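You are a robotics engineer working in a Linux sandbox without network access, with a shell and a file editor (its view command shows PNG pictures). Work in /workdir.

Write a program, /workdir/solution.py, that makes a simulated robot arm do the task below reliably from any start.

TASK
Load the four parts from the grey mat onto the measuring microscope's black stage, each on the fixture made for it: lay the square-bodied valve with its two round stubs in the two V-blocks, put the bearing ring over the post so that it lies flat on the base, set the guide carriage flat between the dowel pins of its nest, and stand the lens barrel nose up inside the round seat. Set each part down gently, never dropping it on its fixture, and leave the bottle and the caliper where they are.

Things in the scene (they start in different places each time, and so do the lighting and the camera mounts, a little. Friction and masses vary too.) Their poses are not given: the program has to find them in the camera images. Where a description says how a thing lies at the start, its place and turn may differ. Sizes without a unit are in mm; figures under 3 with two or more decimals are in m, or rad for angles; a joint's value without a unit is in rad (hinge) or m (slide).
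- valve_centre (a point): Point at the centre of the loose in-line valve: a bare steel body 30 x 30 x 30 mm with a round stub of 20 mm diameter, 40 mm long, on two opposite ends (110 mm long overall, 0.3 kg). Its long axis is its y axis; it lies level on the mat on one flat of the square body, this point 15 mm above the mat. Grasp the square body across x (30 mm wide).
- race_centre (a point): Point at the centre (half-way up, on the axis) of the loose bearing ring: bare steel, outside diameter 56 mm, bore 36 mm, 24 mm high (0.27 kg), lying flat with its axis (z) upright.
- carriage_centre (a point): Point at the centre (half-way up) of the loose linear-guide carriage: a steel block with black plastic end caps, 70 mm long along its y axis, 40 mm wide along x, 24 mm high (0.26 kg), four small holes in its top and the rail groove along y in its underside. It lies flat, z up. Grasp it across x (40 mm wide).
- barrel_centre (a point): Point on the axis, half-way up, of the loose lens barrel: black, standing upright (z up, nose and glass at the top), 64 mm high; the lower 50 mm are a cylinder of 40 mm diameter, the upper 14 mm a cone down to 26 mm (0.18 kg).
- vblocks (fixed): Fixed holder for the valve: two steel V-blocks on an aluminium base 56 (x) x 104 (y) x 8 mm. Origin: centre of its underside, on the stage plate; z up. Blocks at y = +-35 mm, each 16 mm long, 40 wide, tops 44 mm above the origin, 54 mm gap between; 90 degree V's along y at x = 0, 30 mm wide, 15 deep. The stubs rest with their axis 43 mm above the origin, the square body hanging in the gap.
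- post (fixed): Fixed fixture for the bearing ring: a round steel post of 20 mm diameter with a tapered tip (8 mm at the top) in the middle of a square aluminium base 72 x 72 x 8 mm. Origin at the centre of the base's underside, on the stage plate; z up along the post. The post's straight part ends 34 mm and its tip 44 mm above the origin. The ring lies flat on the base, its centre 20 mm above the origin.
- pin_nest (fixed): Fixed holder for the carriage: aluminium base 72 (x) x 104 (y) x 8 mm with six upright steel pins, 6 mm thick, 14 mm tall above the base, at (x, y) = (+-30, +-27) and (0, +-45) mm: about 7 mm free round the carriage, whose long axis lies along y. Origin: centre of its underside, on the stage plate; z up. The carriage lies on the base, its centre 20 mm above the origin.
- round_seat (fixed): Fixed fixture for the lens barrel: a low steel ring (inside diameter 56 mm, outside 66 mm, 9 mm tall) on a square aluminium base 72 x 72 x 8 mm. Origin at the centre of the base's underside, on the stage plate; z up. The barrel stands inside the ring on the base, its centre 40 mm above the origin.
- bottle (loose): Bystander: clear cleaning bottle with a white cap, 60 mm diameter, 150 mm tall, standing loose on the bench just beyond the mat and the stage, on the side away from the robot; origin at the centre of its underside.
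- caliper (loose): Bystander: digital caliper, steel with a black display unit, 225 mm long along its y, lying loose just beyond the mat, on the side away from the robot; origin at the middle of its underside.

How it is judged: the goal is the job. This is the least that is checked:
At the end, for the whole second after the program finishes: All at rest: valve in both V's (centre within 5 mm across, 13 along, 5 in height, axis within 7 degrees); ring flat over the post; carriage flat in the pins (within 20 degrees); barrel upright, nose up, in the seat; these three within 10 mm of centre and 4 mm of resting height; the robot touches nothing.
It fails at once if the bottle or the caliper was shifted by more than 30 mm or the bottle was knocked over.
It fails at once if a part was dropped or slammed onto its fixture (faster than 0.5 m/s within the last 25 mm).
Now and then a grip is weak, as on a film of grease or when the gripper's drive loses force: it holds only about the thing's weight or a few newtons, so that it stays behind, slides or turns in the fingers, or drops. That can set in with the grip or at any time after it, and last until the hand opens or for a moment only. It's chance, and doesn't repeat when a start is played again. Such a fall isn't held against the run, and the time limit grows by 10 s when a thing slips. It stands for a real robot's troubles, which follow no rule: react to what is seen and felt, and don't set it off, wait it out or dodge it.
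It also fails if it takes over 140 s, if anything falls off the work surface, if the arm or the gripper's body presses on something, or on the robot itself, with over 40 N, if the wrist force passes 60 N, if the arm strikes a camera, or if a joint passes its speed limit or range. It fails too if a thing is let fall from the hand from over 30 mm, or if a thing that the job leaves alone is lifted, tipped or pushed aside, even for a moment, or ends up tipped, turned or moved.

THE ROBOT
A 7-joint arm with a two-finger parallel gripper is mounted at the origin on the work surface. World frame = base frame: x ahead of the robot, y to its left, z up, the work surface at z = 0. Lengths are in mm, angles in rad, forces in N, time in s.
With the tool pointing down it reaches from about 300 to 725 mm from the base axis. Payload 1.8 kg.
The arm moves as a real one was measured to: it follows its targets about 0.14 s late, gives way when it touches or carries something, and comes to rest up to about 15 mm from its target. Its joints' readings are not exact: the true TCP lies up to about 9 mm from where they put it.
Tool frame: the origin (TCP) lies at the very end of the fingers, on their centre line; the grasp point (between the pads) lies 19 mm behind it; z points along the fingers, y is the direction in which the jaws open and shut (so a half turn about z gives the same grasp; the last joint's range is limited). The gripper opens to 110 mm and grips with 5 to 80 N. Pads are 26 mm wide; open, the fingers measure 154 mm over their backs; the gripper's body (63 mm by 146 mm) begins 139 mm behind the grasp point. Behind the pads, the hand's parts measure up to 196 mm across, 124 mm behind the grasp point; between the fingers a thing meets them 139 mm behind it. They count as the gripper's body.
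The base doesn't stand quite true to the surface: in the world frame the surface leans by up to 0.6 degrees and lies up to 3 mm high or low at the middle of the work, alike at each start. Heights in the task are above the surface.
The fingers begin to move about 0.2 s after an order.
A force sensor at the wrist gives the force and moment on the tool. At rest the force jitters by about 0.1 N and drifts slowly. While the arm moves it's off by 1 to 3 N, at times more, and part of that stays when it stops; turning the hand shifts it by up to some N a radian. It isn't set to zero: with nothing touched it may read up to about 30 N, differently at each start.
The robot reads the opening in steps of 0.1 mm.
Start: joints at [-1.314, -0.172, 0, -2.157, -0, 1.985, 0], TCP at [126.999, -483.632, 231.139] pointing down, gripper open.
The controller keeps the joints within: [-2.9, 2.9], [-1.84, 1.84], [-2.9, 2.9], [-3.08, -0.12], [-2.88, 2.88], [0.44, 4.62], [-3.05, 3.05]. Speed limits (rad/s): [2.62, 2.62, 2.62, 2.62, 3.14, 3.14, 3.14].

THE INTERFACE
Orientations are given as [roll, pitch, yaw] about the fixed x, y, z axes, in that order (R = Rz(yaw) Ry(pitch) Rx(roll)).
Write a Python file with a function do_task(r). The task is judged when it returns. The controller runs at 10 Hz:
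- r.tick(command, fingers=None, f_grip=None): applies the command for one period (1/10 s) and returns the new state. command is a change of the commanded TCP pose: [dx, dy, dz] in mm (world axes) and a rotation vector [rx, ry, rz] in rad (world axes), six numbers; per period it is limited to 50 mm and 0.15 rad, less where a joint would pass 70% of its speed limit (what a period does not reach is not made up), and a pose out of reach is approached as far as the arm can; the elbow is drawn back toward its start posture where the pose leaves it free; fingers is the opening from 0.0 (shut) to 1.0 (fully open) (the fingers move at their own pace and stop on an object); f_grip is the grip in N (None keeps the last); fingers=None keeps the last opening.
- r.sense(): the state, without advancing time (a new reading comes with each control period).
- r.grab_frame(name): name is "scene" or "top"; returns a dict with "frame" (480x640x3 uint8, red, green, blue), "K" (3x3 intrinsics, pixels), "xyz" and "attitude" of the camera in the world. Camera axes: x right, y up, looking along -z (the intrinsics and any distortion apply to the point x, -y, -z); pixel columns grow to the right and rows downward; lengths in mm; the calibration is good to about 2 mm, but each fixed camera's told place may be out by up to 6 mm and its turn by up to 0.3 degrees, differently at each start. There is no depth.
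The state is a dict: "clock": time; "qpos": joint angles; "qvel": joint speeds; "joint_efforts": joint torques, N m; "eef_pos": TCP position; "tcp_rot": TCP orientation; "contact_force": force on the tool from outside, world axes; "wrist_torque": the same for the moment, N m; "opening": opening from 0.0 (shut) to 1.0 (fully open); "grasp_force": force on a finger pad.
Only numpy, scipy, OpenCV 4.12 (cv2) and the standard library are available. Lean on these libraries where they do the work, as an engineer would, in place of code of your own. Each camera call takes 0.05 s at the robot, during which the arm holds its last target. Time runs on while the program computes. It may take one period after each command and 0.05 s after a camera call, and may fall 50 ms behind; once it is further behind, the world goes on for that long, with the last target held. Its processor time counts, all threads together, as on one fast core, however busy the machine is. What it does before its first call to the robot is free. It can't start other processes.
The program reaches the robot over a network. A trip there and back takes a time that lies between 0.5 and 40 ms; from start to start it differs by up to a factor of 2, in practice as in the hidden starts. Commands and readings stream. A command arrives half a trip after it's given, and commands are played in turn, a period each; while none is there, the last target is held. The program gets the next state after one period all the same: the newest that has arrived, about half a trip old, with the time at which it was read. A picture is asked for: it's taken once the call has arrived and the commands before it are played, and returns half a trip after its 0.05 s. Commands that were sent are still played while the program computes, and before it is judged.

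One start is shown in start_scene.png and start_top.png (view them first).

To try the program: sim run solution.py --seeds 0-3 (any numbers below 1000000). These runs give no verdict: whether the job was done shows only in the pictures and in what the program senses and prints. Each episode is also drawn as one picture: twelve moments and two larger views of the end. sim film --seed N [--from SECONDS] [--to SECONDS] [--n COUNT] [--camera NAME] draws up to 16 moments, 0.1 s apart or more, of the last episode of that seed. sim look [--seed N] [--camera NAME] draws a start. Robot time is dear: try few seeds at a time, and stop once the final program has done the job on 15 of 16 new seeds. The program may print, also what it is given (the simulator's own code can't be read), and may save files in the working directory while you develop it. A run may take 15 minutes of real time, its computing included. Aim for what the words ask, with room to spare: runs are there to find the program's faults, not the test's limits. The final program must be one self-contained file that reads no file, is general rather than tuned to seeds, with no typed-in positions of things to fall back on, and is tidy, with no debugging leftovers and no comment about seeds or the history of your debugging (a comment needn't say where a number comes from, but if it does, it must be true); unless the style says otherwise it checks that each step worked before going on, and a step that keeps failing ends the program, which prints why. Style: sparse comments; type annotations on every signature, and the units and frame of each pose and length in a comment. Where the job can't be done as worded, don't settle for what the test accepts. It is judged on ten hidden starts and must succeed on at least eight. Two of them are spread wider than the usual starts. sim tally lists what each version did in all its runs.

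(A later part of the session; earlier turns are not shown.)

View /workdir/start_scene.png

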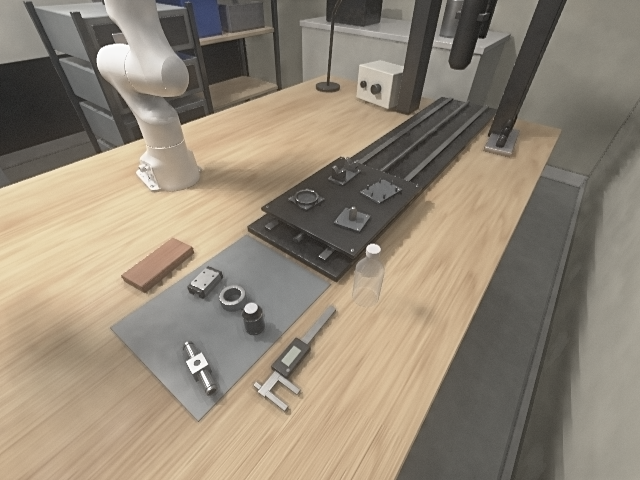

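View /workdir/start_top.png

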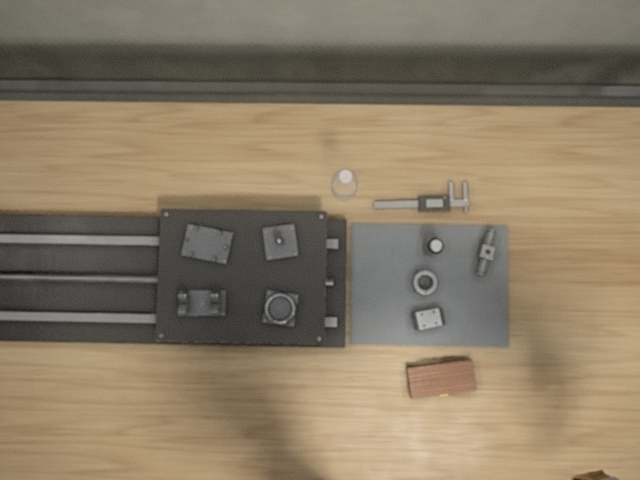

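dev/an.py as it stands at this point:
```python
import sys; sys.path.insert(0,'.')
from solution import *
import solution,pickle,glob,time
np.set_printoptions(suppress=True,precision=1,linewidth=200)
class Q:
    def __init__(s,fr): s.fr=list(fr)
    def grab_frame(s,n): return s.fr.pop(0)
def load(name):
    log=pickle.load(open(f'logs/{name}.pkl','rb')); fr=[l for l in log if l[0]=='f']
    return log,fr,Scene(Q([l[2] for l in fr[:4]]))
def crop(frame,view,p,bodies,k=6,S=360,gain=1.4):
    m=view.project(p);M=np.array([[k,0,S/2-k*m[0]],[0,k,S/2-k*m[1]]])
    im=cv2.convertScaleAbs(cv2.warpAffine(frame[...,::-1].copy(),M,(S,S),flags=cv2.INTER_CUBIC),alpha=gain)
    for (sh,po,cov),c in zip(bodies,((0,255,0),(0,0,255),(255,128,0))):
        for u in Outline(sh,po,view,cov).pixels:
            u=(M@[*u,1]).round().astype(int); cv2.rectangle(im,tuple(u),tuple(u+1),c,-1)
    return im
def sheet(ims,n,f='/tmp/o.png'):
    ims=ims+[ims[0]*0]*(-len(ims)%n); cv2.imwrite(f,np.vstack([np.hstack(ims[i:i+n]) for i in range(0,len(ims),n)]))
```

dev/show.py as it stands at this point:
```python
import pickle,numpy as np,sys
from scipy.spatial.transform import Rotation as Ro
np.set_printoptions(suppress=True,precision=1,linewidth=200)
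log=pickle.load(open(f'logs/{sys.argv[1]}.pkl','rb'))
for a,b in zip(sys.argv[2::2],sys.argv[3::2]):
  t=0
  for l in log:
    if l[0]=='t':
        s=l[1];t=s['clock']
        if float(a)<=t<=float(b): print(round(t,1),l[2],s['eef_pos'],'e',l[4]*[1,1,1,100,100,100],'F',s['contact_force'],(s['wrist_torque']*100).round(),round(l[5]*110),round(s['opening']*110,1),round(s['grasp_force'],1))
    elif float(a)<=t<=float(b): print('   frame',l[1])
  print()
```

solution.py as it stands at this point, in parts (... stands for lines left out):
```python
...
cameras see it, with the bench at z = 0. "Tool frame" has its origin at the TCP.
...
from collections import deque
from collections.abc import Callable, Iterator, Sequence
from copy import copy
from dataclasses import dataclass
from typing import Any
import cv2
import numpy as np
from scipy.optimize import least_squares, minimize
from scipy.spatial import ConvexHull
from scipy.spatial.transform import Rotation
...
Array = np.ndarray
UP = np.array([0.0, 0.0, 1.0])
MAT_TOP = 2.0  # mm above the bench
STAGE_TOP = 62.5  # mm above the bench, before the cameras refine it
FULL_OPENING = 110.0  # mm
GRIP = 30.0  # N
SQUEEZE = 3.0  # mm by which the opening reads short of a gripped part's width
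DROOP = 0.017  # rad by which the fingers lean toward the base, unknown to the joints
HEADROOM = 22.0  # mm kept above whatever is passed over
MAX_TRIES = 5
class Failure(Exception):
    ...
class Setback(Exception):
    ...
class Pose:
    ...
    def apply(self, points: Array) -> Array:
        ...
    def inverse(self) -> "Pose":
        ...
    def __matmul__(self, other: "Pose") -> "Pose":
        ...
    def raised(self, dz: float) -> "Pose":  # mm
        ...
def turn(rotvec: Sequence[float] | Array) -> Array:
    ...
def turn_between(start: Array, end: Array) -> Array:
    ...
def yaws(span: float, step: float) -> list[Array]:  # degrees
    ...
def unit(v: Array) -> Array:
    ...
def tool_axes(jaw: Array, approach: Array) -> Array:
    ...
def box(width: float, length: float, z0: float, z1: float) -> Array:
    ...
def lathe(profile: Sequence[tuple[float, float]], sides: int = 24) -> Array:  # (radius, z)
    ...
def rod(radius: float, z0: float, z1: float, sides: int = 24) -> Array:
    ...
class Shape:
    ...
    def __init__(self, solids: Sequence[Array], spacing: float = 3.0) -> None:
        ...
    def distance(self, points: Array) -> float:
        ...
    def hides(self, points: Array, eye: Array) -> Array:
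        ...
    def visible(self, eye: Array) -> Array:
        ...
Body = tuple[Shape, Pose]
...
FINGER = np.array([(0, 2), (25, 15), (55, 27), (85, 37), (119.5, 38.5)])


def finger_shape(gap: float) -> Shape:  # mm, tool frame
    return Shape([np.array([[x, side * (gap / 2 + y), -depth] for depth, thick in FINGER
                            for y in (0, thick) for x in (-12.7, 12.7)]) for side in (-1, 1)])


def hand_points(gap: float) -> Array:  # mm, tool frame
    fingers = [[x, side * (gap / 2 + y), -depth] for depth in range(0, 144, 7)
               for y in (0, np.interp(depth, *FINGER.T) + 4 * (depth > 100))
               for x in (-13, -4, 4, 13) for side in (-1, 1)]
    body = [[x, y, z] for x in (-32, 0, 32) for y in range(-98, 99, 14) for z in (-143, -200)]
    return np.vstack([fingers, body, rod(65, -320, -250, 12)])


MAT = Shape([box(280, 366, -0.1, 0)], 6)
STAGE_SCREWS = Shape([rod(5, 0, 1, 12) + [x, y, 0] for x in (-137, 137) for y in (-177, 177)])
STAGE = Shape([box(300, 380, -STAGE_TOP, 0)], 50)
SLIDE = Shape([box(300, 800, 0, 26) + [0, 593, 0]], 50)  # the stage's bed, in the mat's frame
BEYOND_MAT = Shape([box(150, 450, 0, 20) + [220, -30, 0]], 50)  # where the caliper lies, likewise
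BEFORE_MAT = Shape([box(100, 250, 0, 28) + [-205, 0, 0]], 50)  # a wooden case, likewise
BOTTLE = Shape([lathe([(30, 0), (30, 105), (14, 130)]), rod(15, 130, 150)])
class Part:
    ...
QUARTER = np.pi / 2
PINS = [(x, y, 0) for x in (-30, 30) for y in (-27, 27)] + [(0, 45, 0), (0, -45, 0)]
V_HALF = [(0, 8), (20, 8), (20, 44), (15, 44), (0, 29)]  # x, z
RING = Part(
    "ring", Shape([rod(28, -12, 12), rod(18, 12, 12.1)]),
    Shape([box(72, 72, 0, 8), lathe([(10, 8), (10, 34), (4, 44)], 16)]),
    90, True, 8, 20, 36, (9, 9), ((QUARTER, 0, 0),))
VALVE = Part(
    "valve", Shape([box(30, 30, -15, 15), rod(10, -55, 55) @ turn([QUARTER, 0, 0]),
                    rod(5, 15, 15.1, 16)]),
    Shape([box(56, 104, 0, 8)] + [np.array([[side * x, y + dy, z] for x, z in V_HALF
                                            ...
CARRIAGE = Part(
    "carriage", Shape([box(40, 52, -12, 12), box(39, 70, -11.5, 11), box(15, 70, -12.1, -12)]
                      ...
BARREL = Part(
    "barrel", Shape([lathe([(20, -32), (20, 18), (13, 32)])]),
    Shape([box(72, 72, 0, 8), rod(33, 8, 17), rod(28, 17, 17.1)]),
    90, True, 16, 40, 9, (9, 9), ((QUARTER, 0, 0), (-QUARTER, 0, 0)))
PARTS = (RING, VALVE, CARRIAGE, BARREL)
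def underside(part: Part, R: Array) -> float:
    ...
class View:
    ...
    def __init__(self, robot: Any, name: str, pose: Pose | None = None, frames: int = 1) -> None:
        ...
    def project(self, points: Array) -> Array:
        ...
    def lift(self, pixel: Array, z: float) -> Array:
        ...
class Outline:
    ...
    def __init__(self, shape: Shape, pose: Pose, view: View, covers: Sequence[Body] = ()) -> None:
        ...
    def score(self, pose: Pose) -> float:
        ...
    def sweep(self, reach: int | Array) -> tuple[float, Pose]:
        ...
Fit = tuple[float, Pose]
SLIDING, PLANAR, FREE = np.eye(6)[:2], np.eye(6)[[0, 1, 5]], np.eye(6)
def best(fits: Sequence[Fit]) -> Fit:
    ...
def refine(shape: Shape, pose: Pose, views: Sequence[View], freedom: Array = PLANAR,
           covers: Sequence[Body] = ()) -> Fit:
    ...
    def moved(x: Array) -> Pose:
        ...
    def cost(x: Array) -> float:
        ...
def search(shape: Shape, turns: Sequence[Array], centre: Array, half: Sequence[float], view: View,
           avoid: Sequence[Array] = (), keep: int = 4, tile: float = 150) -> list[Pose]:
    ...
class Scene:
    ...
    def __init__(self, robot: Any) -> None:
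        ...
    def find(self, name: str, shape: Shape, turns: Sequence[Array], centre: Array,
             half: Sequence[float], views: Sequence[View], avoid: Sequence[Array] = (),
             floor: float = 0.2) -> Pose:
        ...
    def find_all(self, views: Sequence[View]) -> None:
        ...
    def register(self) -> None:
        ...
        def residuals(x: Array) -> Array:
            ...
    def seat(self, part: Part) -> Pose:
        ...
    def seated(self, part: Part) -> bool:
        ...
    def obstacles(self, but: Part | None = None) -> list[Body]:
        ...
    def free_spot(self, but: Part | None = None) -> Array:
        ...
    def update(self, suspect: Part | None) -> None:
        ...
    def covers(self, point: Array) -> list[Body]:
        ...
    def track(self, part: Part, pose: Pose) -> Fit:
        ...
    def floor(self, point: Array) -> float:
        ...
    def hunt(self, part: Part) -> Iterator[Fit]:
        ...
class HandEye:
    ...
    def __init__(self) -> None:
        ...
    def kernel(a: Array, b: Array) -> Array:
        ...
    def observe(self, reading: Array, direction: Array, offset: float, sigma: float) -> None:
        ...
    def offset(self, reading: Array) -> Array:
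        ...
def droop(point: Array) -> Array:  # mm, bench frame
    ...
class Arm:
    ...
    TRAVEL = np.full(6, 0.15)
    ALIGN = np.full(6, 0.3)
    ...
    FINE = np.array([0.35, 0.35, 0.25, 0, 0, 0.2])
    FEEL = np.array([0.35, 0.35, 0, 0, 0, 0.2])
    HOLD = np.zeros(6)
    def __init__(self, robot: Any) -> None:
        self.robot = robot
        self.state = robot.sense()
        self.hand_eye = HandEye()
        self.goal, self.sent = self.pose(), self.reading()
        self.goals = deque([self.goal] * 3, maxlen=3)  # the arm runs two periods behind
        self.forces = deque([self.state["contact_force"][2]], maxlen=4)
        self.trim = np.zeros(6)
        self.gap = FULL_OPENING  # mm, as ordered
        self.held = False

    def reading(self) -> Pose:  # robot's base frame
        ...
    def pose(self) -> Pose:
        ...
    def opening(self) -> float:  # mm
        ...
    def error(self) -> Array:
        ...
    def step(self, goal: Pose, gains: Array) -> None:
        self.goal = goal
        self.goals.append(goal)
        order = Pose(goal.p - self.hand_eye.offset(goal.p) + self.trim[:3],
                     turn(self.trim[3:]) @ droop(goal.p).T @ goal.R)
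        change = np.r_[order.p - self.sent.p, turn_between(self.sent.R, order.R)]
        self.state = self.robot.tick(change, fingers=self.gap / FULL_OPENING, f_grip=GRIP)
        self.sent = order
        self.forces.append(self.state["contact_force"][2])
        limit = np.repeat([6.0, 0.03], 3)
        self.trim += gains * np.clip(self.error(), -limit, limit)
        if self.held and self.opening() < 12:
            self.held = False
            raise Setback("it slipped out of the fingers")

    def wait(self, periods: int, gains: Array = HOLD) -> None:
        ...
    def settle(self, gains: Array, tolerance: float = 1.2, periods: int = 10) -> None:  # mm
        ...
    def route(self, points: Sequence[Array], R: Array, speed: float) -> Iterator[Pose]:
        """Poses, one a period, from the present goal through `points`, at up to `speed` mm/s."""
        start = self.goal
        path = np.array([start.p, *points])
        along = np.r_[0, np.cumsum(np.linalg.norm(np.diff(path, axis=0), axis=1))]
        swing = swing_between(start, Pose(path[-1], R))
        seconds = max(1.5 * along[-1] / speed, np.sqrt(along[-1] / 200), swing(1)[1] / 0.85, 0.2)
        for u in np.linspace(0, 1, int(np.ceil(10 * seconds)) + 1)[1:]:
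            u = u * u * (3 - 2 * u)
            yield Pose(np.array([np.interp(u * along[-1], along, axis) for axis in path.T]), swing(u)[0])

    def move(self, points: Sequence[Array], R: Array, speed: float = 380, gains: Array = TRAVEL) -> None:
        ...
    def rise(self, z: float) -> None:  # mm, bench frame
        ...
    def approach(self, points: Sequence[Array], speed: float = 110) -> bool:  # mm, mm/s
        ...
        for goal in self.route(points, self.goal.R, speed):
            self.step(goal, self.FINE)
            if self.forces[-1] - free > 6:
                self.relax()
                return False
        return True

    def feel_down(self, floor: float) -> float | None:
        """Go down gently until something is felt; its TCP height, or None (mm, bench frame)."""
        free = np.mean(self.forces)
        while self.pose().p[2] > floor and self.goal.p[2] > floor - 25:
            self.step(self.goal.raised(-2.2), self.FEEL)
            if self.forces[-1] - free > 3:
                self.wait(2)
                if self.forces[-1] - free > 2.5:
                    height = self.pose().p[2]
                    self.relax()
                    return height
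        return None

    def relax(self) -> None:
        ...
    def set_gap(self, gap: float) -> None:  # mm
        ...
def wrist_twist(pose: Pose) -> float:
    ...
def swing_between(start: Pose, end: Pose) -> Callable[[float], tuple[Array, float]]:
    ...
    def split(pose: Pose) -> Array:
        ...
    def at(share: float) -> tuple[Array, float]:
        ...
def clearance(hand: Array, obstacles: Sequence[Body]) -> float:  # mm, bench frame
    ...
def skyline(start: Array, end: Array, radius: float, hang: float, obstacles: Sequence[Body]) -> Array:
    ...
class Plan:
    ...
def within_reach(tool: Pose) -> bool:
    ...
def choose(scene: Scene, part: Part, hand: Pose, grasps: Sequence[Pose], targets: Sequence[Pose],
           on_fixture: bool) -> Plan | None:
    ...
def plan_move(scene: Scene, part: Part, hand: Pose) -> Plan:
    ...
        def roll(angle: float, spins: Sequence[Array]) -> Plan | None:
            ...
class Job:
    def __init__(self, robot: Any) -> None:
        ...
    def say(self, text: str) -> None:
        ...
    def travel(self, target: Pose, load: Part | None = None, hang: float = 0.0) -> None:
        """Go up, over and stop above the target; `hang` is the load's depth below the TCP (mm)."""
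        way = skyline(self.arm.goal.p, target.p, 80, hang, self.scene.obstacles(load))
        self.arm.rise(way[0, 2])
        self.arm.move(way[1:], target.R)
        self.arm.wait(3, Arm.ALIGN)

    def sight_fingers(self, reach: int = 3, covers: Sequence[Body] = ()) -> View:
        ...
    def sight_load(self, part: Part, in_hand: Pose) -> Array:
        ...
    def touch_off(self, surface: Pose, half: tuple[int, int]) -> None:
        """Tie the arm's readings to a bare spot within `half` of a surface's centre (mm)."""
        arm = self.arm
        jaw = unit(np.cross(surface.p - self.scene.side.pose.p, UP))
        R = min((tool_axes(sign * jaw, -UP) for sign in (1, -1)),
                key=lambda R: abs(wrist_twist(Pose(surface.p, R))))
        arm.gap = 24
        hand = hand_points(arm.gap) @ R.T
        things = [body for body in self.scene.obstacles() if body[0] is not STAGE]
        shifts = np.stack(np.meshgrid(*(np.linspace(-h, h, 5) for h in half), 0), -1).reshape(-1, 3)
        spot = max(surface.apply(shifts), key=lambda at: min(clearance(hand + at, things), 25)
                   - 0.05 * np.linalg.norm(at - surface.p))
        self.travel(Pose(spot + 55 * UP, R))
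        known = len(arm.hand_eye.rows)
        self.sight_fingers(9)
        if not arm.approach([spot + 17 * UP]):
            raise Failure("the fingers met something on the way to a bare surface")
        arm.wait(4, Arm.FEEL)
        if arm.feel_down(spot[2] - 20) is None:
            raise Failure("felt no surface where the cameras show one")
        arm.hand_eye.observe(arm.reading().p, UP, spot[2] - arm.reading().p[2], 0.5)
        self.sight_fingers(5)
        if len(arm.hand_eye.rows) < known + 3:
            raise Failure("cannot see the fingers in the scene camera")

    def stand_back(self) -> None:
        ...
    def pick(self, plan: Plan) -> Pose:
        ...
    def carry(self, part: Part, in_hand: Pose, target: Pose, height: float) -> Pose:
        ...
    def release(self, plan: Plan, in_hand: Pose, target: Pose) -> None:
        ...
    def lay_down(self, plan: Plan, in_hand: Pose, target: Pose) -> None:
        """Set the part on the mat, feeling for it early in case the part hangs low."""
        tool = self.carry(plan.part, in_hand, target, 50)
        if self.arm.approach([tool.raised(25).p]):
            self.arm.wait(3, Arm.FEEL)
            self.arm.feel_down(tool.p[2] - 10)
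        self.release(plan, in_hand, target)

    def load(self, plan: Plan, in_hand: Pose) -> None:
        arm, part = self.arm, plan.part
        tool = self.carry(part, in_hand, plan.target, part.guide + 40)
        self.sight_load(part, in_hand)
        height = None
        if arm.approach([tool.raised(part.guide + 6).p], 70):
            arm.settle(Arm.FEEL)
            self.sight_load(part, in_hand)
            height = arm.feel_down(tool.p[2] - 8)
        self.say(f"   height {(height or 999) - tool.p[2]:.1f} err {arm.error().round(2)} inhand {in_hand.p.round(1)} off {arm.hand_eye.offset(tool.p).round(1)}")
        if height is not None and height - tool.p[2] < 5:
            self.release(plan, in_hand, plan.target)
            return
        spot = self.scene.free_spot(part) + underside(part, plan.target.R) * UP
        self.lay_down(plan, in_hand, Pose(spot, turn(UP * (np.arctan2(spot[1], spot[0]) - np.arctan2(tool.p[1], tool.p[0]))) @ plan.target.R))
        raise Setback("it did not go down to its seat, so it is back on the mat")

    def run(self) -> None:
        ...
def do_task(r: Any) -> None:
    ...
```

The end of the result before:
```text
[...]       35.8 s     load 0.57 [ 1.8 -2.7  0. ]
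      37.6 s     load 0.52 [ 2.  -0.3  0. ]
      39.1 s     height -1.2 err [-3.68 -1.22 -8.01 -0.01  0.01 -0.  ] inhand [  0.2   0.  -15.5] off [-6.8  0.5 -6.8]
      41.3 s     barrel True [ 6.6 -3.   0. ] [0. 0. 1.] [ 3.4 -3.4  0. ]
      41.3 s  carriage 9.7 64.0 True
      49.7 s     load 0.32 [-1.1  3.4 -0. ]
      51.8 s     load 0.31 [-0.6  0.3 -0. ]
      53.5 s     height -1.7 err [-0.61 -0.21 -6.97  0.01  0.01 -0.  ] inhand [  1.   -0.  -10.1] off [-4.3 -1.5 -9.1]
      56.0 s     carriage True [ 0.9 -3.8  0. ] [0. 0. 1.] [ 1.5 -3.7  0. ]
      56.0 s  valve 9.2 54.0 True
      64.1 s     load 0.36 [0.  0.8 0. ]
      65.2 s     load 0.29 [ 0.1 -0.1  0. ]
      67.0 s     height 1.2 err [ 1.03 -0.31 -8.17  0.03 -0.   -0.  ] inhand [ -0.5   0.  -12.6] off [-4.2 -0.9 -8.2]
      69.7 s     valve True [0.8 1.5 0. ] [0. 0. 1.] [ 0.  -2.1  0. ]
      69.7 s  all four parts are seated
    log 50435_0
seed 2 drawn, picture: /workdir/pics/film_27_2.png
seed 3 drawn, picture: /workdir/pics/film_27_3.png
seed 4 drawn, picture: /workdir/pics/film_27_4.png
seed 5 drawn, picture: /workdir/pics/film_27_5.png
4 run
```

```bash
cd /workdir; cat > dev/t12.py <<'E'
from an import *
import os
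def rd(s): return Pose(s['eef_pos'],droop(s['eef_pos'])@Rotation.from_euler('xyz',s['tcp_rot']).as_matrix())
F2=np.array([(0, 2.5), (25, 15), (55, 26.7), (85, 35.5), (119, 39.5)])
def fs2(gap,w=13,hw=14,k=1.):
    one=[np.array([[x,y,-d] for d,t in F2 for y in (0,t) for x in(-w,w)]),box(2*hw,29,-141,-119)+[0,27,0],box(2*w,5,-86,-80)+[0,36,0]]
    return Shape([(c+[0,gap/2,0])*[1,s,k] for c in one for s in(-1,1)])
runs=[]
for name in sys.argv[1:]:
    log,fr,sc=load(name); first=dict(sc.parts); side=sc.side.pose
    sc.parts={p:Pose(*fr[-1][3]['parts'][p.name]) for p in PARTS}; sc.parts={p:Pose(np.r_[q.p[:2],sc.seat(p).p[2]],q.R) for p,q in sc.parts.items()}
    sc.robot=Q([l[2] for l in fr[-3:]]); sc.update(None); runs.append((log,fr,sc,first,side))
cache={}
def replay(label,fs,dzm,dzs,sv=1.2):
    E=[]
    for ri,(log,fr,sc,first,side) in enumerate(runs):
        H=HandEye(); n=0; prev=None; cur=None; lastf=None
        for li,l in enumerate(log[4:]):
            if l[0]=='f':
                if l[1]=='scene' and lastf!='top':
                    ex=l[3]; s=ex['state']; tool=Pose(ex['tool'][0],rd(s).R)
                    if (label,ri,li) not in cache:
                        v=View(Q([l[2]]),'scene',side); sh=fs(s['opening']*110)
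                        cov=[(cur.shape,tool@ih)] if ex['held'] else []
                        _,r=Outline(sh,tool,v,cov).sweep(9 if n<1 else 4); cache[label,ri,li]=refine(sh,r,[v],SLIDING,cov)
                    score,seen=cache[label,ri,li]; seen=seen.raised(-(dzs if seen.p[1]>0 else dzm))
                    if n in(1,3): H.observe(s['eef_pos'],UP,(sc.stage.p[2] if n==1 else 2)-s['eef_pos'][2],.5)
                    n+=1
                    ray=unit(seen.p-side.p); ac=unit(np.cross(ray,UP))
                    if score>.3:
                        for d,sg in((ac,1.2),(np.cross(ac,ray),sv if abs(ac@seen.R[:,1])>.5 else 4)): H.observe(s['eef_pos'],d,d@(seen.p-s['eef_pos']),sg)
                lastf=l[1]
            else:
                s=l[1]; t=rd(s); t=Pose(t.p+H.offset(t.p),t.R); ray=unit((t.p-side.p)*[1,1,0])
                if prev is not None and s['grasp_force']>20 and prev['grasp_force']<20 and t.p[1]<-40:
                    cur=min(PARTS,key=lambda p:np.linalg.norm(first[p].p-t.p)); i=t.inverse()@first[cur]; ih=Pose(i.p*[1,0,1],i.R); xp=t.R[:,0]@ray; pk=t.p
                if prev is not None and s['grasp_force']<20 and prev['grasp_force']>20 and t.p[1]>0:
                    e=(sc.parts[cur].p-(t@ih).p); E.append([e@ray,e@np.cross(ray,UP),e[2],xp*(t.R[:,0]@ray),*t.p[:2],*pk[:2],PARTS.index(cur)])
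                prev=s
    E=np.array(E); A=np.c_[np.ones(len(E)),E[:,3]]; c=np.linalg.lstsq(A,E[:,0])[0]
    print(label,dzm,dzs,'mean',E[:,:3].mean(0),'std',E[:,:3].std(0),'place,pick',c*[-1,1],'res',(E[:,0]-A@c).std().round(2)); return E
E=replay('old',finger_shape,0,0); print(E)
replay('old',finger_shape,2,2);replay('old',finger_shape,3,3);replay('old',finger_shape,0,3)
replay('new',fs2,0,0);replay('new',fs2,3,3)
replay('newk',lambda g:fs2(g,k=1.018),0,0);replay('newk',lambda g:fs2(g,k=1.018),2,2)
E
OMP_NUM_THREADS=1 python3 dev/t12.py 51196_0 49435_0 50576_0 51878_0 49539_0 50435_0
```

```text
old 0 0 mean [-3.6 -0.3 -0.6] std [2.2 1.1 1.5] place,pick [3.9 1.1] res 2.02
[[  -1.9   -1.2    0.     1.   612.1   87.   611.9 -312.5    3. ]
 [  -2.7   -1.4   -2.1    1.   604.8  266.2  509.5 -136.1    0. ]
 [  -5.1    0.    -0.3    0.2  459.9  267.1  565.5 -212.7    1. ]
 [  -3.3    0.2    0.1    0.8  461.3   93.8  440.2 -255.9    2. ]
 [  -2.5    0.3    1.2    1.   466.7   85.3  542.5 -106.5    3. ]
 [  -5.3   -0.8   -1.8    0.9  594.8  251.7  554.9 -225.1    1. ]
 [   3.1   -0.8   -0.7    0.2  592.2   90.1  435.4  -98.9    0. ]
 [  -5.5   -1.2    0.3   -0.7  457.2  257.   538.  -339.4    2. ]
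 [  -2.5    0.5    1.3   -1.   443.6  331.3  609.2 -365.2    0. ]
 [  -5.7    1.1    1.7   -0.9  445.9  163.2  630.3 -100.1    3. ]
 [  -2.7    0.2   -2.4    0.4  592.3  339.6  491.8 -134.1    2. ]
 [  -2.     0.    -3.     0.3  579.4  154.2  525.8 -279.8    1. ]
 [  -6.     2.8   -0.6   -1.   588.7  111.3  510.7 -135.2    3. ]
 [  -6.6   -0.1   -3.    -1.   603.1  275.3  466.9 -346.5    2. ]
 [  -3.2    0.7    0.     1.   458.1  276.1  619.5 -244.8    0. ]
 [  -2.7    1.1   -2.4    0.7  454.9   99.6  497.1 -222.     1. ]
 [  -4.6   -2.5   -0.4    1.   591.5   87.9  463.2 -290.8    3. ]
 [  -6.1   -0.6   -1.9    1.   597.9  259.7  591.  -327.8    0. ]
 [  -3.    -1.5    0.2    0.2  448.6   84.1  435.6 -175.     1. ]
 [  -5.4   -1.5   -2.4    0.9  458.3  248.5  601.  -236.6    2. ]
 [  -0.5   -0.2   -0.6    1.   592.5  147.3  449.  -144.7    0. ]
 [  -6.     0.5    1.2   -1.   457.4  150.5  554.2  -92.9    3. ]
 [  -4.    -0.8    1.6   -0.1  454.5  324.9  534.1 -368.5    2. ]
 [  -1.7   -1.6   -1.8    0.8  604.6  324.8  583.9 -222.8    1. ]]
old 2 2 mean [-1.3 -0.5 -0.5] std [2.  1.1 1.5] place,pick [ 1.1 -0.7] res 1.97
old 3 3 mean [-0.1 -0.5 -0.4] std [2.3 1.1 1.5] place,pick [-0.3 -1.6] res 1.95
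old 0 3 mean [ 0.2 -0.3 -0.1] std [1.9 1.1 1.5] place,pick [0.  0.6] res 1.88
new 0 0 mean [-4.7 -0.2 -0.9] std [2.9 1.2 1.3] place,pick [5.5 2.8] res 1.91
new 3 3 mean [-1.2 -0.4 -0.7] std [1.8 1.  1.3] place,pick [1.2 0.2] res 1.84
newk 0 0 mean [-1.3 -0.4 -0.6] std [1.8 1.  1.2] place,pick [1.4 0.4] res 1.73
newk 2 2 mean [ 1.1 -0.6 -0.4] std [2.  1.  1.3] place,pick [-1.4 -1.3] res 1.71
```

```bash
cd /workdir; python3 - <<'E'
s=open('solution.py').read()
i=s.index('FINGER = '); j=s.index('def hand_points')
s=s[:i]+'''FINGER = np.array([(0, 2.5), (26, 15), (57, 26.7), (87.5, 35.5), (122, 39.5)])


def finger_shape(gap: float) -> Shape:  # mm, tool frame
    blade = np.array([[x, y, -depth] for depth, thick in FINGER for y in (0, thick) for x in (-13, 13)])
    holder, rib = box(28, 29, -144, -122) + [0, 27, 0], box(26, 5, -88, -82) + [0, 36, 0]
    return Shape([(solid + [0, gap / 2, 0]) * [1, side, 1]
                  for solid in (blade, holder, rib) for side in (-1, 1)])


'''+s[j:]
open('solution.py','w').write(s)
E
cat > dev/servo.py <<'E'
import pickle,numpy as np,sys
np.set_printoptions(suppress=True,precision=1,linewidth=250)
allE=[];allP=[]
for n in sys.argv[1:]:
    T=[l for l in pickle.load(open(f'logs/{n}.pkl','rb')) if l[0]=='t']
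    for i in range(1,len(T)):
        if T[i][5]>0 and T[i-1][5]==0 and T[i][2][1]>-20 and T[i][2][2]<115:
            rad=T[i][2][:2]/np.hypot(*T[i][2][:2]); z0=T[i][1]['eef_pos'][2]
            seg=[t for t in T[i-50:i-3] if t[1]['eef_pos'][2]-z0<50 and np.hypot(*(t[2]-T[i][2])[:2])<3]
            if len(sys.argv)<4: print(' '.join(f"{t[1]['eef_pos'][2]-z0:.0f}:{t[4][:2]@rad:.1f}" for t in seg[::2]))
            allE+=[[t[4][:2]@rad,t[4][:2]@[-rad[1],rad[0]]] for t in seg if 1<t[1]['eef_pos'][2]-z0<16]
        if T[i][5]==0 and T[i-1][5]>0: allP.append(T[i+3][4][:3])
print('insert rms',np.sqrt(np.mean(np.square(allE),0)),'max',np.abs(allE).max(0),'pick rms',np.sqrt(np.mean(np.square(allP),0)),np.abs(allP).max(0))
E
python3 dev/servo.py 50576_0 51878_0;python3 dev/servo.py 50576_0 51878_0 49539_0 50435_0; python3 dev/show.py 51878_0 51.5 56.8 | cut -c1-100
```

```text
48:1.0 42:-1.0 42:-1.1 42:-1.3 40:-2.0 36:-2.8 31:-2.3 26:-0.5 22:0.8 18:0.9 13:0.3 9:-0.3 4:-0.5 0:-0.3
50:0.2 43:0.7 33:3.4 23:4.2 18:2.5 17:1.8 17:1.4 17:1.4 15:0.7 11:-0.6 6:-1.5 3:-2.3 -0:-3.0
49:19.2 48:10.4 47:0.1 37:1.0 23:-1.4 17:-2.1 17:-1.9 16:-2.2 15:-2.1 14:-1.6 13:-1.2 12:-1.0 8:-0.5 4:1.1 2:2.3 0:3.0 0:2.4 -0:1.8
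48:0.4 38:1.5 26:-1.3 20:-3.0 20:-3.1 19:-2.9 18:-2.0 17:-1.1 14:-0.6 11:0.5 8:2.0 5:2.8 2:2.8 0:2.0
46:3.5 47:2.3 47:0.9 48:0.3 46:0.2 38:1.6 26:0.1 16:-2.3 14:-2.8 14:-2.9 13:-2.5 12:-1.6 10:-0.8 9:-0.5 5:0.6 2:2.0 0:2.8 0:2.3
50:20.8 48:13.6 48:3.3 35:3.6 21:0.7 16:-0.7 16:-1.1 16:-1.6 15:-1.6 15:-1.6 14:-1.7 14:-1.9 13:-2.3 9:-1.7 4:0.2 1:1.7 -0:2.3 -0:1.4
47:1.5 42:-0.3 43:-0.7 43:-1.4 42:-1.3 39:-1.9 35:-2.8 30:-2.4 26:-0.5 22:0.9 17:1.0 13:0.3 8:-0.4 4:-0.5 0:-0.2 0:-1.2 0:-1.4
48:5.5 48:5.9 50:5.3 42:3.2 29:1.0 23:-0.1 23:-0.4 23:-0.8 21:-1.1 17:-0.4 12:0.4 7:0.5 3:0.1 2:1.2 1:1.9
insert rms [1.5 0.6] max [3.  1.9] pick rms [1.4 0.9 1.9] [2.5 1.5 3.9]
insert rms [1.7 0.6] max [3.6 1.9] pick rms [1.5 0.9 1.7] [2.5 1.7 3.9]
51.6 [463.6 250.2 150.1] [473.1 209.2 158.4] e [ 3.3 21.6  1.1  1.7 -1.2 -3.7] F [ 1.2  0.7 -2.5] [2
51.7 [459.3 263.7 149.2] [466.5 226.9 158.7] e [ 4.1 22.4 -0.   1.7 -0.8 -3.4] F [ 1.2 -0.5 -2.8] [1
51.8 [456.6 272.2 148.6] [461.2 240.6 159. ] e [ 4.8 22.8 -1.5  1.6 -0.3 -3. ] F [ 2.4  0.9 -1.9] [2
51.9 [455.7 275.2 148.4] [457.3 250.3 159.1] e [ 5.8 22.5 -2.7  1.5  0.1 -2.6] F [ 1.9  0.9 -0.9] [1
52.0 [455.7 275.2 148.4] [455.3 255.9 158.8] e [ 6.9 21.3 -3.5  1.3  0.4 -2.2] F [ 2.  -0.3 -1.7] [1
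52.1 [455.7 275.2 148.4] [455.  257.9 157.9] e [ 7.9 18.7 -3.3  1.2  0.6 -1.7] F [ 1.5  0.5 -2.2] [1
52.2 [455.7 275.2 148.4] [456.1 257.6 156.6] e [ 8.2 16.6 -2.5  1.1  0.7 -1.2] F [ 2.   0.  -1.6] [6
   frame scene
52.3 [455.7 275.2 147. ] [458.6 256.7 154.2] e [ 6.8 16.6 -1.1  0.9  0.7 -0.8] F [ 1.8  0.1 -1.9] [1
52.4 [455.7 275.2 143.1] [460.  257.3 153. ] e [ 4.3 17.6  1.3  0.7  0.5 -0.2] F [ 1.3 -0.3 -1.9] [-
52.5 [455.7 275.2 137.7] [461.3 259.2 151.1] e [ 2.9 17.   1.   0.5  0.4  0.1] F [ 2.3  0.8 -1.5] [-
52.6 [455.7 275.2 131.4] [462.3 262.  147.7] e [ 1.6 15.1 -0.9  0.3  0.4  0.2] F [ 2.7  0.5 -1.3] [ 
52.7 [455.7 275.2 125.2] [462.7 265.2 142.7] e [ 0.6 12.3 -2.9  0.   0.4  0.3] F [ 2.3  0.2 -1.2] [ 
52.8 [455.7 275.2 119.7] [462.8 268.4 137. ] e [ 0.2  9.1 -4.2 -0.3  0.2  0.3] F [ 2.8  0.5 -2.1] [ 
52.9 [455.7 275.2 115.9] [462.9 271.3 131.3] e [ 0.   5.9 -4.8 -0.5  0.   0.4] F [ 2.6  0.1 -2. ] [ 
53.0 [455.7 275.2 114.4] [462.7 273.9 126.4] e [-0.   2.9 -4.5 -0.7 -0.2  0.4] F [ 2.6  0.4 -2.9] [ 
53.1 [455.7 275.2 114.4] [462.4 275.6 123. ] e [ 0.1  0.4 -3.5 -0.8 -0.4  0.4] F [ 1.8 -0.  -2.1] [ 
53.2 [455.7 275.2 114.4] [462.1 276.4 121.7] e [ 0.5 -1.4 -1.5 -0.9 -0.6  0.3] F [ 2.2  0.3 -2.3] [ 
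53.3 [455.7 275.2 114.4] [462.4 276.3 121.8] e [ 0.7 -2.1 -0.2 -0.8 -0.7  0.2] F [ 2.1  0.3 -1.6] [ 
53.4 [455.7 275.2 114.4] [463.2 276.  122.2] e [ 0.4 -2.  -0.3 -0.8 -0.7  0.2] F [ 2.3 -0.1 -1.8] [-
53.5 [455.7 275.2 114.4] [463.9 275.3 122.4] e [-0.4 -1.7 -0.7 -0.9 -0.6  0.4] F [ 2.4 -0.1 -2.1] [-
   frame scene
53.7 [455.7 275.2 112.2] [464.4 274.5 122.3] e [-1.  -1.1 -0.9 -0.9 -0.5  0.5] F [ 2.1 -0.  -2.1] [-
53.8 [455.7 275.2 110. ] [464.4 274.3 122.3] e [-1.4 -0.2 -0.9 -0.8 -0.5  0.7] F [ 2.3 -0.2 -2.1] [-
53.9 [455.7 275.2 107.8] [464.5 274.5 121.8] e [-1.5 -0.1 -3.  -0.8 -0.5  0.7] F [ 2.1 -0.4 -1.9] [-
54.0 [455.7 275.2 105.6] [464.7 275.1 120.5] e [-1.6 -0.2 -4.7 -0.8 -0.5  0.7] F [ 1.7 -0.7 -2. ] [-
54.1 [455.7 275.2 103.4] [464.8 275.7 118.7] e [-1.8 -0.8 -5.7 -0.8 -0.5  0.6] F [ 2.   0.2 -2.1] [-
54.2 [455.7 275.2 101.2] [465.  276.2 116.5] e [-1.9 -1.4 -6.  -0.9 -0.5  0.6] F [ 2.5  0.4 -1.5] [-
54.3 [455.7 275.2  99. ] [465.  276.3 114.2] e [-2.1 -1.9 -6.1 -0.9 -0.6  0.5] F [ 2.7 -0.1 -2. ] [ 
54.4 [455.7 275.2  96.8] [464.7 276.  111.8] e [-2.1 -2.1 -5.9 -0.9 -0.7  0.5] F [ 2.3  0.3 -2.3] [ 
54.5 [455.7 275.2  94.6] [464.  275.4 109.4] e [-1.7 -1.8 -5.7 -0.9 -0.7  0.5] F [ 2.   0.2 -1.6] [ 
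54.6 [455.7 275.2  92.4] [463.4 274.7 107.2] e [-1.1 -1.1 -5.6 -0.8 -0.7  0.6] F [ 2.1 -0.3 -1.4] [-
54.7 [455.7 275.2  90.2] [462.7 274.1 105.2] e [-0.4 -0.4 -5.6 -0.8 -0.7  0.6] F [ 2.7  0.4 -2.3] [-
54.8 [455.7 275.2  88. ] [462.3 273.8 103.1] e [ 0.3  0.1 -5.7 -0.8 -0.7  0.7] F [ 2.6  0.5 -1.8] [-
54.9 [455.7 275.2  85.8] [462.1 273.7 101.1] e [ 0.7  0.5 -5.9 -0.8 -0.7  0.7] F [ 2.1  0.3 -1.9] [-
55.0 [455.7 275.2  83.6] [462.1 273.9  99. ] e [ 0.9  0.6 -6.1 -0.8 -0.7  0.7] F [ 2.  -0.2 -1.9] [-
55.1 [455.7 275.2  81.4] [462.3 274.1  96.8] e [ 0.9  0.4 -6.2 -0.8 -0.7  0.7] F [ 2.   0.8 -2.1] [ 
55.2 [455.7 275.2  79.2] [462.6 274.5  94.6] e [ 0.7  0.1 -6.2 -0.9 -0.7  0.6] F [ 2.6  0.  -1.9] [-
55.3 [455.7 275.2  77. ] [462.9 274.7  92.3] e [ 0.5 -0.2 -6.2 -0.9 -0.7  0.6] F [ 2.1 -0.2 -1.6] [-
55.4 [455.7 275.2  74.8] [463.1 274.8  90.1] e [ 0.2 -0.4 -6.1 -0.9 -0.7  0.6] F [ 2.1  0.4 -1.9] [-
55.5 [455.7 275.2  72.6] [463.3 274.9  87.8] e [-0.1 -0.5 -6.  -0.9 -0.7  0.6] F [ 2.2  0.2 -2.2] [-
55.6 [455.7 275.2  70.4] [463.4 274.8  85.6] e [-0.2 -0.6 -6.  -0.9 -0.7  0.7] F [ 2.2  0.2 -1.8] [-
55.7 [455.7 275.2  68.2] [463.3 274.6  83.4] e [-0.3 -0.5 -5.9 -0.9 -0.7  0.6] F [ 1.9 -0.3 -2. ] [ 
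55.8 [455.7 275.2  66. ] [463.3 274.4  81.2] e [-0.3 -0.3 -5.9 -0.9 -0.7  0.5] F [ 2.3 -0.2 -2.3] [-
55.9 [455.7 275.2  63.8] [463.4 274.3  79.5] e [-0.2 -0.1 -6.  -0.9 -0.7  0.4] F [ 1.3 -0.2  2.7] [-
56.0 [455.7 275.2  63.8] [464.2 274.7  79.6] e [-0.3 -0.  -6.5 -0.9 -0.6  0.3] F [ 2.1 -0.1  0.4] [-
56.1 [455.7 275.2  63.8] [464.4 274.8  79.6] e [-1.1 -0.4 -8.8 -1.1 -0.4  0.2] F [ 1.9 -0.4  0.3] [-
56.2 [455.7 275.2  61.6] [464.4 274.8  79.6] e [-1.3 -0.4 -8.8 -1.1 -0.3  0.1] F [ 1.6 -0.3  0.8] [-
56.3 [455.7 275.2  59.4] [464.7 274.9  79.5] e [-1.3 -0.5 -8.7 -1.  -0.3  0.1] F [ 1.3 -0.3  2.4] [-
56.4 [455.7 275.2  59.4] [465.1 275.2  79.4] e [ -1.6  -0.6 -10.8  -1.1  -0.2   0.1] F [ 1.3 -0.6  3
56.5 [455.7 275.2  59.4] [465.4 275.3  79.3] e [ -2.1  -0.9 -12.9  -1.2   0.    0. ] F [ 1.2 -0.7  3
56.6 [455.7 275.2  71.3] [465.4 275.3  79.3] e [ -2.3  -1.  -12.9  -1.2   0.1   0. ] F [ 1.3 -0.3  3
56.7 [455.7 275.2  71.3] [465.5 275.3  79.4] e [ -2.3  -1.  -12.9  -1.2   0.1  -0. ] F [ 2.  -0.3  1
56.8 [455.7 275.2  71.3] [465.5 275.3  79.4] e [-2.4 -1.  -1.1 -1.2  0.1 -0. ] F [ 1.9 -0.2  1.5] [-
```

```bash
cd /workdir; python3 - <<'E'
s=open('solution.py').read()
def rep(a,b,n=1):
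    global s
    assert s.count(a)>=1,a
    s=s.replace(a,b)
def between(a,b,new):
    global s
    i=s.index(a); j=s.index(b,i); s=s[:i]+new+s[j:]
rep('''        order = Pose(goal.p - self.hand_eye.offset(goal.p) + self.trim[:3],
''','''        order = Pose(goal.p - self.hand_eye.offset(goal.p) + self.trim[:3] + self.push,
''')
rep('''        self.trim += gains * np.clip(self.error(), -limit, limit)
''','''        correction = gains * np.clip(self.error(), -limit, limit)
        self.trim += correction
        if gains.any():
            self.push = correction[:3] * [2.2, 2.2, 0]
''')
rep('''        self.trim = np.zeros(6)
''','''        self.trim = np.zeros(6)  # integral action: mm and rad, bench axes
        self.push = np.zeros(3)  # proportional action: mm, bench axes
''')
rep('''        self.arm.wait(3, Arm.ALIGN)
''','''        self.arm.settle(Arm.ALIGN, 5)
''')
between('    def feel_down','    def relax','''    def feel_down(self, high: float, low: float) -> float | None:
        """Go down gently until stopped; the TCP's height there, or None (mm, bench frame).

        Above `high` it takes a firmer push, so that a part can slide in along its guides.
        """
        free = np.mean(self.forces)
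        while self.pose().p[2] > low and self.goal.p[2] > low - 25:
            touching = self.forces[-1] - free > 2
            self.step(self.goal.raised(-2.2), self.HOLD if touching else self.FEEL)
            firm = 2.5 if self.pose().p[2] < high else 7.0
            if self.forces[-1] - free > firm:
                self.wait(2)
                if self.forces[-1] - free > 0.7 * firm:
                    height = self.pose().p[2]
                    self.relax()
                    return height
        return None

''')
rep("arm.feel_down(spot[2] - 20)","arm.feel_down(np.inf, spot[2] - 20)")
rep("self.arm.feel_down(tool.p[2] - 10)","self.arm.feel_down(np.inf, tool.p[2] - 10)")
rep("arm.feel_down(tool.p[2] - 8)","arm.feel_down(tool.p[2] + 4, tool.p[2] - 8)")
rep("swing(1)[1] / 0.85","swing(1)[1] / 0.75")
open('solution.py','w').write(s)
E
cat solution.py dev/rec.py > dev/run.py; sim run dev/run.py --seeds 6-9 | tee /tmp/out.txt; python3 dev/servo.py $(grep " log " /tmp/out.txt | awk '{print $2}')
```

```text
seed 6: ran (69.73 s, 3.02 s of it while the program computed)
  peaks (forces smoothed over 0.04 s; joint_speed as a share of its limit): {'wrist_N': 7.74, 'joint_speed': 0.49}
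  printed:
      15.0 s  barrel 11.0 64.0 True
      21.8 s     load 0.49 [ 1.5 -2.5 -0. ]
      22.9 s     load 0.32 [-0.2 -0.1 -0. ]
      24.3 s     height 0.5 err [-1.21 -1.52 -5.28 -0.01 -0.02 -0.  ] inhand [  0.8  -0.  -16.9] off [-7.  -1.6 -7.3]
      26.6 s     barrel True [1.4 0.7 0. ] [0. 0. 1.] [-0.3 -0.4  0. ]
      26.6 s  ring 10.6 80.0 True
      35.2 s     load 0.29 [-0.8 -1.7  0. ]
      36.3 s     load 0.37 [ 0.9 -2.2 -0. ]
      39.0 s     height 0.8 err [-1.62 -0.4  -7.16  0.02  0.   -0.01] inhand [ -1.8   0.  -10.8] off [-6.7 -2.1 -7.6]
      41.8 s     ring True [-0.8 -2.1  0. ] [0. 0. 1.] [ 0.1 -1.9  0. ]
      41.8 s  carriage 10.2 64.0 True
      48.8 s     load 0.35 [-1.8 -0.1  0. ]
      50.3 s     load 0.29 [-1.  -1.1  0. ]
      51.9 s     height 1.7 err [-1.41 -0.64 -5.93  0.03  0.01  0.01] inhand [-0.2 -0.  -7. ] off [-5.3 -2.3 -8.3]
      54.8 s     carriage True [0.6 1.1 0. ] [0. 0. 1.] [-1.   0.4  0. ]
      54.8 s  valve 9.9 54.0 True
      62.4 s     load 0.26 [-2.2  0.8  0. ]
      63.8 s     load 0.25 [-2.4  2.1  0. ]
      65.5 s     height 0.5 err [-1.88  0.16 -7.21  0.03 -0.   -0.01] inhand [ -1.9  -0.  -13. ] off [-5.7 -1.7 -7.8]
      68.1 s     valve True [0.9 0.3 0. ] [0. 0. 1.] [-1.1  0.3  0. ]
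      68.1 s  all four parts are seated
    log 53150_0
seed 7: ran (71.89 s, 2.89 s of it while the program computed)
  peaks (forces smoothed over 0.04 s; joint_speed as a share of its limit): {'wrist_N': 9.23, 'joint_speed': 0.48}
  printed:
      15.5 s  barrel 10.9 64.0 True
      23.3 s     load 0.38 [-4.1  5.3  0. ]
      24.4 s     load 0.19 [  5.2 -18.8  -0. ]
      25.9 s     height -0.3 err [-0.86 -2.26 -6.65  0.   -0.   -0.  ] inhand [ -1.   -0.  -15.7] off [-5.5 -3.4 -7.1]
      28.6 s     barrel True [ 1.  -0.1  0. ] [0. 0. 1.] [ 0.1 -2.3  0. ]
      28.6 s  ring 10.7 80.0 True
      37.1 s     load 0.34 [ 3.2 -5.3  0. ]
      38.6 s     load 0.26 [ 1.  -3.5  0. ]
      41.2 s     height 2.5 err [-0.16 -3.07 -6.63  0.02  0.    0.  ] inhand [ -1.1  -0.  -10.3] off [-6.  -3.9 -7.5]
      44.2 s     ring True [ 1.3 -2.   0. ] [0. 0. 1.] [ 2.  -2.2  0. ]
      44.2 s  carriage 9.6 64.0 True
      52.1 s     load 0.25 [-0.1  6.3  0. ]
      53.3 s     load 0.26 [ 0.2 -0.2  0. ]
      55.0 s     height -0.1 err [-2.45  1.04 -6.34  0.01 -0.01  0.01] inhand [-0.8 -0.  -8.5] off [-6.1 -3.9 -7.8]
      57.4 s     carriage True [ 2.3 -1.6  0. ] [0. 0. 1.] [-0.2 -0.6  0. ]
      57.4 s  valve 8.7 54.0 True
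      65.2 s     load 0.47 [-1.7  0.4  0. ]
      66.3 s     load 0.36 [-1.6  0.1  0. ]
      68.1 s     height -0.0 err [ 0.79 -0.49 -6.57 -0.01 -0.02 -0.  ] inhand [ -0.6  -0.  -12.5] off [-6.  -2.8 -7. ]
      70.3 s     valve True [1.5 1.5 0. ] [0. 0. 1.] [-1.6 -1.1  0. ]
      70.3 s  all four parts are seated
    log 49123_0
seed 8: ran (71.28 s, 3.12 s of it while the program computed)
  peaks (forces smoothed over 0.04 s; joint_speed as a share of its limit): {'wrist_N': 9.12, 'joint_speed': 0.5}
  printed:
      14.8 s  ring 11.1 80.0 True
      21.6 s     load 0.42 [-0.9  6.4  0. ]
      22.8 s     load 0.39 [-1.5  2.3 -0. ]
      25.6 s     height -1.6 err [-1.57  0.12 -6.95 -0.01 -0.02  0.  ] inhand [-1.2 -0.  -8.3] off [-0.2 -5.2 -7.4]
      28.1 s     ring True [-0.3 -1.8  0. ] [0. 0. 1.] [ 0.  -0.4  0. ]
      28.1 s  barrel 10.3 64.0 True
      36.7 s     load 0.32 [-3.4  2.4  0. ]
      38.0 s     load 0.36 [-4.2  5.3 -0. ]
      39.5 s     height -1.0 err [-1.64  0.59 -5.96  0.02 -0.    0.  ] inhand [ -1.   -0.  -16.5] off [ 0.1 -6.  -7.7]
      42.5 s     barrel True [-0.1  0.8  0. ] [0. 0. 1.] [-1.8  1.1  0. ]
      42.5 s  carriage 9.7 64.0 True
      50.0 s     load 0.18 [ 0.1  1.5 -0. ]
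      51.3 s     load 0.21 [-1.3  1.4  0. ]
      53.0 s     height -0.8 err [-1.3   0.24 -5.61  0.02 -0.01 -0.01] inhand [-1.3  0.  -9.1] off [-1.1 -5.  -7.3]
      55.4 s     carriage True [1.  1.8 0. ] [0. 0. 1.] [-0.9  2.   0. ]
      55.4 s  valve 8.0 54.0 True
      64.6 s     load 0.49 [-3.8  4.9 -0. ]
      65.8 s     load 0.19 [-2.7  4.5  0. ]
      67.6 s     height -1.2 err [-0.63  0.05 -7.59 -0.02 -0.01  0.  ] inhand [-1.7  0.  -9.5] off [-1.  -3.7 -6.6]
      69.7 s     valve True [-0.  -0.4  0. ] [0. 0. 1.] [-0.7  0.7  0. ]
      69.7 s  all four parts are seated
    log 52633_0
seed 9: ran (69.62 s, 2.99 s of it while the program computed)
  peaks (forces smoothed over 0.04 s; joint_speed as a share of its limit): {'wrist_N': 8.65, 'joint_speed': 0.47}
  printed:
      14.5 s  barrel 11.0 64.0 True
      23.0 s     load 0.68 [ 1.  -1.2  0. ]
      24.3 s     load 0.44 [-0.6 -0.7  0. ]
      25.7 s     height 1.2 err [-1.19  0.4  -5.96  0.01  0.    0.  ] inhand [ -0.7   0.  -16.2] off [-3.3  0.2 -7.7]
      28.7 s     barrel True [-1.3 -0.8  0. ] [0. 0. 1.] [-0.6 -1.3  0. ]
      28.7 s  ring 10.8 80.0 True
      37.3 s     load 0.70 [ 2.4 -3.4  0. ]
      38.5 s     load 0.65 [ 1.2 -3.7  0. ]
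      41.1 s     height 0.8 err [-1.62 -0.13 -5.    0.01 -0.01  0.  ] inhand [ -0.4  -0.  -10.6] off [-3.6  0.6 -7. ]
      43.8 s     ring True [ 2.9 -0.8  0. ] [0. 0. 1.] [ 1.2 -1.1  0. ]
      43.8 s  valve 9.9 54.0 True
      50.7 s     load 0.34 [ 2.2 -1.2  0. ]
      52.1 s     load 0.30 [-0.7 -2.   0. ]
      53.8 s     height 0.9 err [-0.04  2.1  -5.27  0.03 -0.01 -0.01] inhand [ -0.5  -0.  -12.8] off [-4.8  1.  -7.6]
      56.2 s     valve True [ 0.2 -4.2  0. ] [0. 0. 1.] [ 1.4 -2.2  0. ]
      56.2 s  carriage 9.5 64.0 True
      63.0 s     load 0.45 [ 2.1 -2.5  0. ]
      64.2 s     load 0.44 [ 1.6 -3.8  0. ]
      65.8 s     height -0.1 err [-1.59 -0.55 -6.25 -0.01 -0.02 -0.  ] inhand [-1.2 -0.  -8.5] off [-5.   0.9 -7.1]
      68.0 s     carriage True [ 2.4 -2.7  0. ] [0. 0. 1.] [ 1.5 -2.1  0. ]
      68.0 s  all four parts are seated
    log 50470_0
seed 6 drawn, picture: /workdir/pics/film_31_6.png
seed 7 drawn, picture: /workdir/pics/film_31_7.png
seed 8 drawn, picture: /workdir/pics/film_31_8.png
seed 9 drawn, picture: /workdir/pics/film_31_9.png
4 run
insert rms [0.5 1.5] max [1.2 4.7] pick rms [1.1 0.8 1.5] [2.  1.6 2.8]
```

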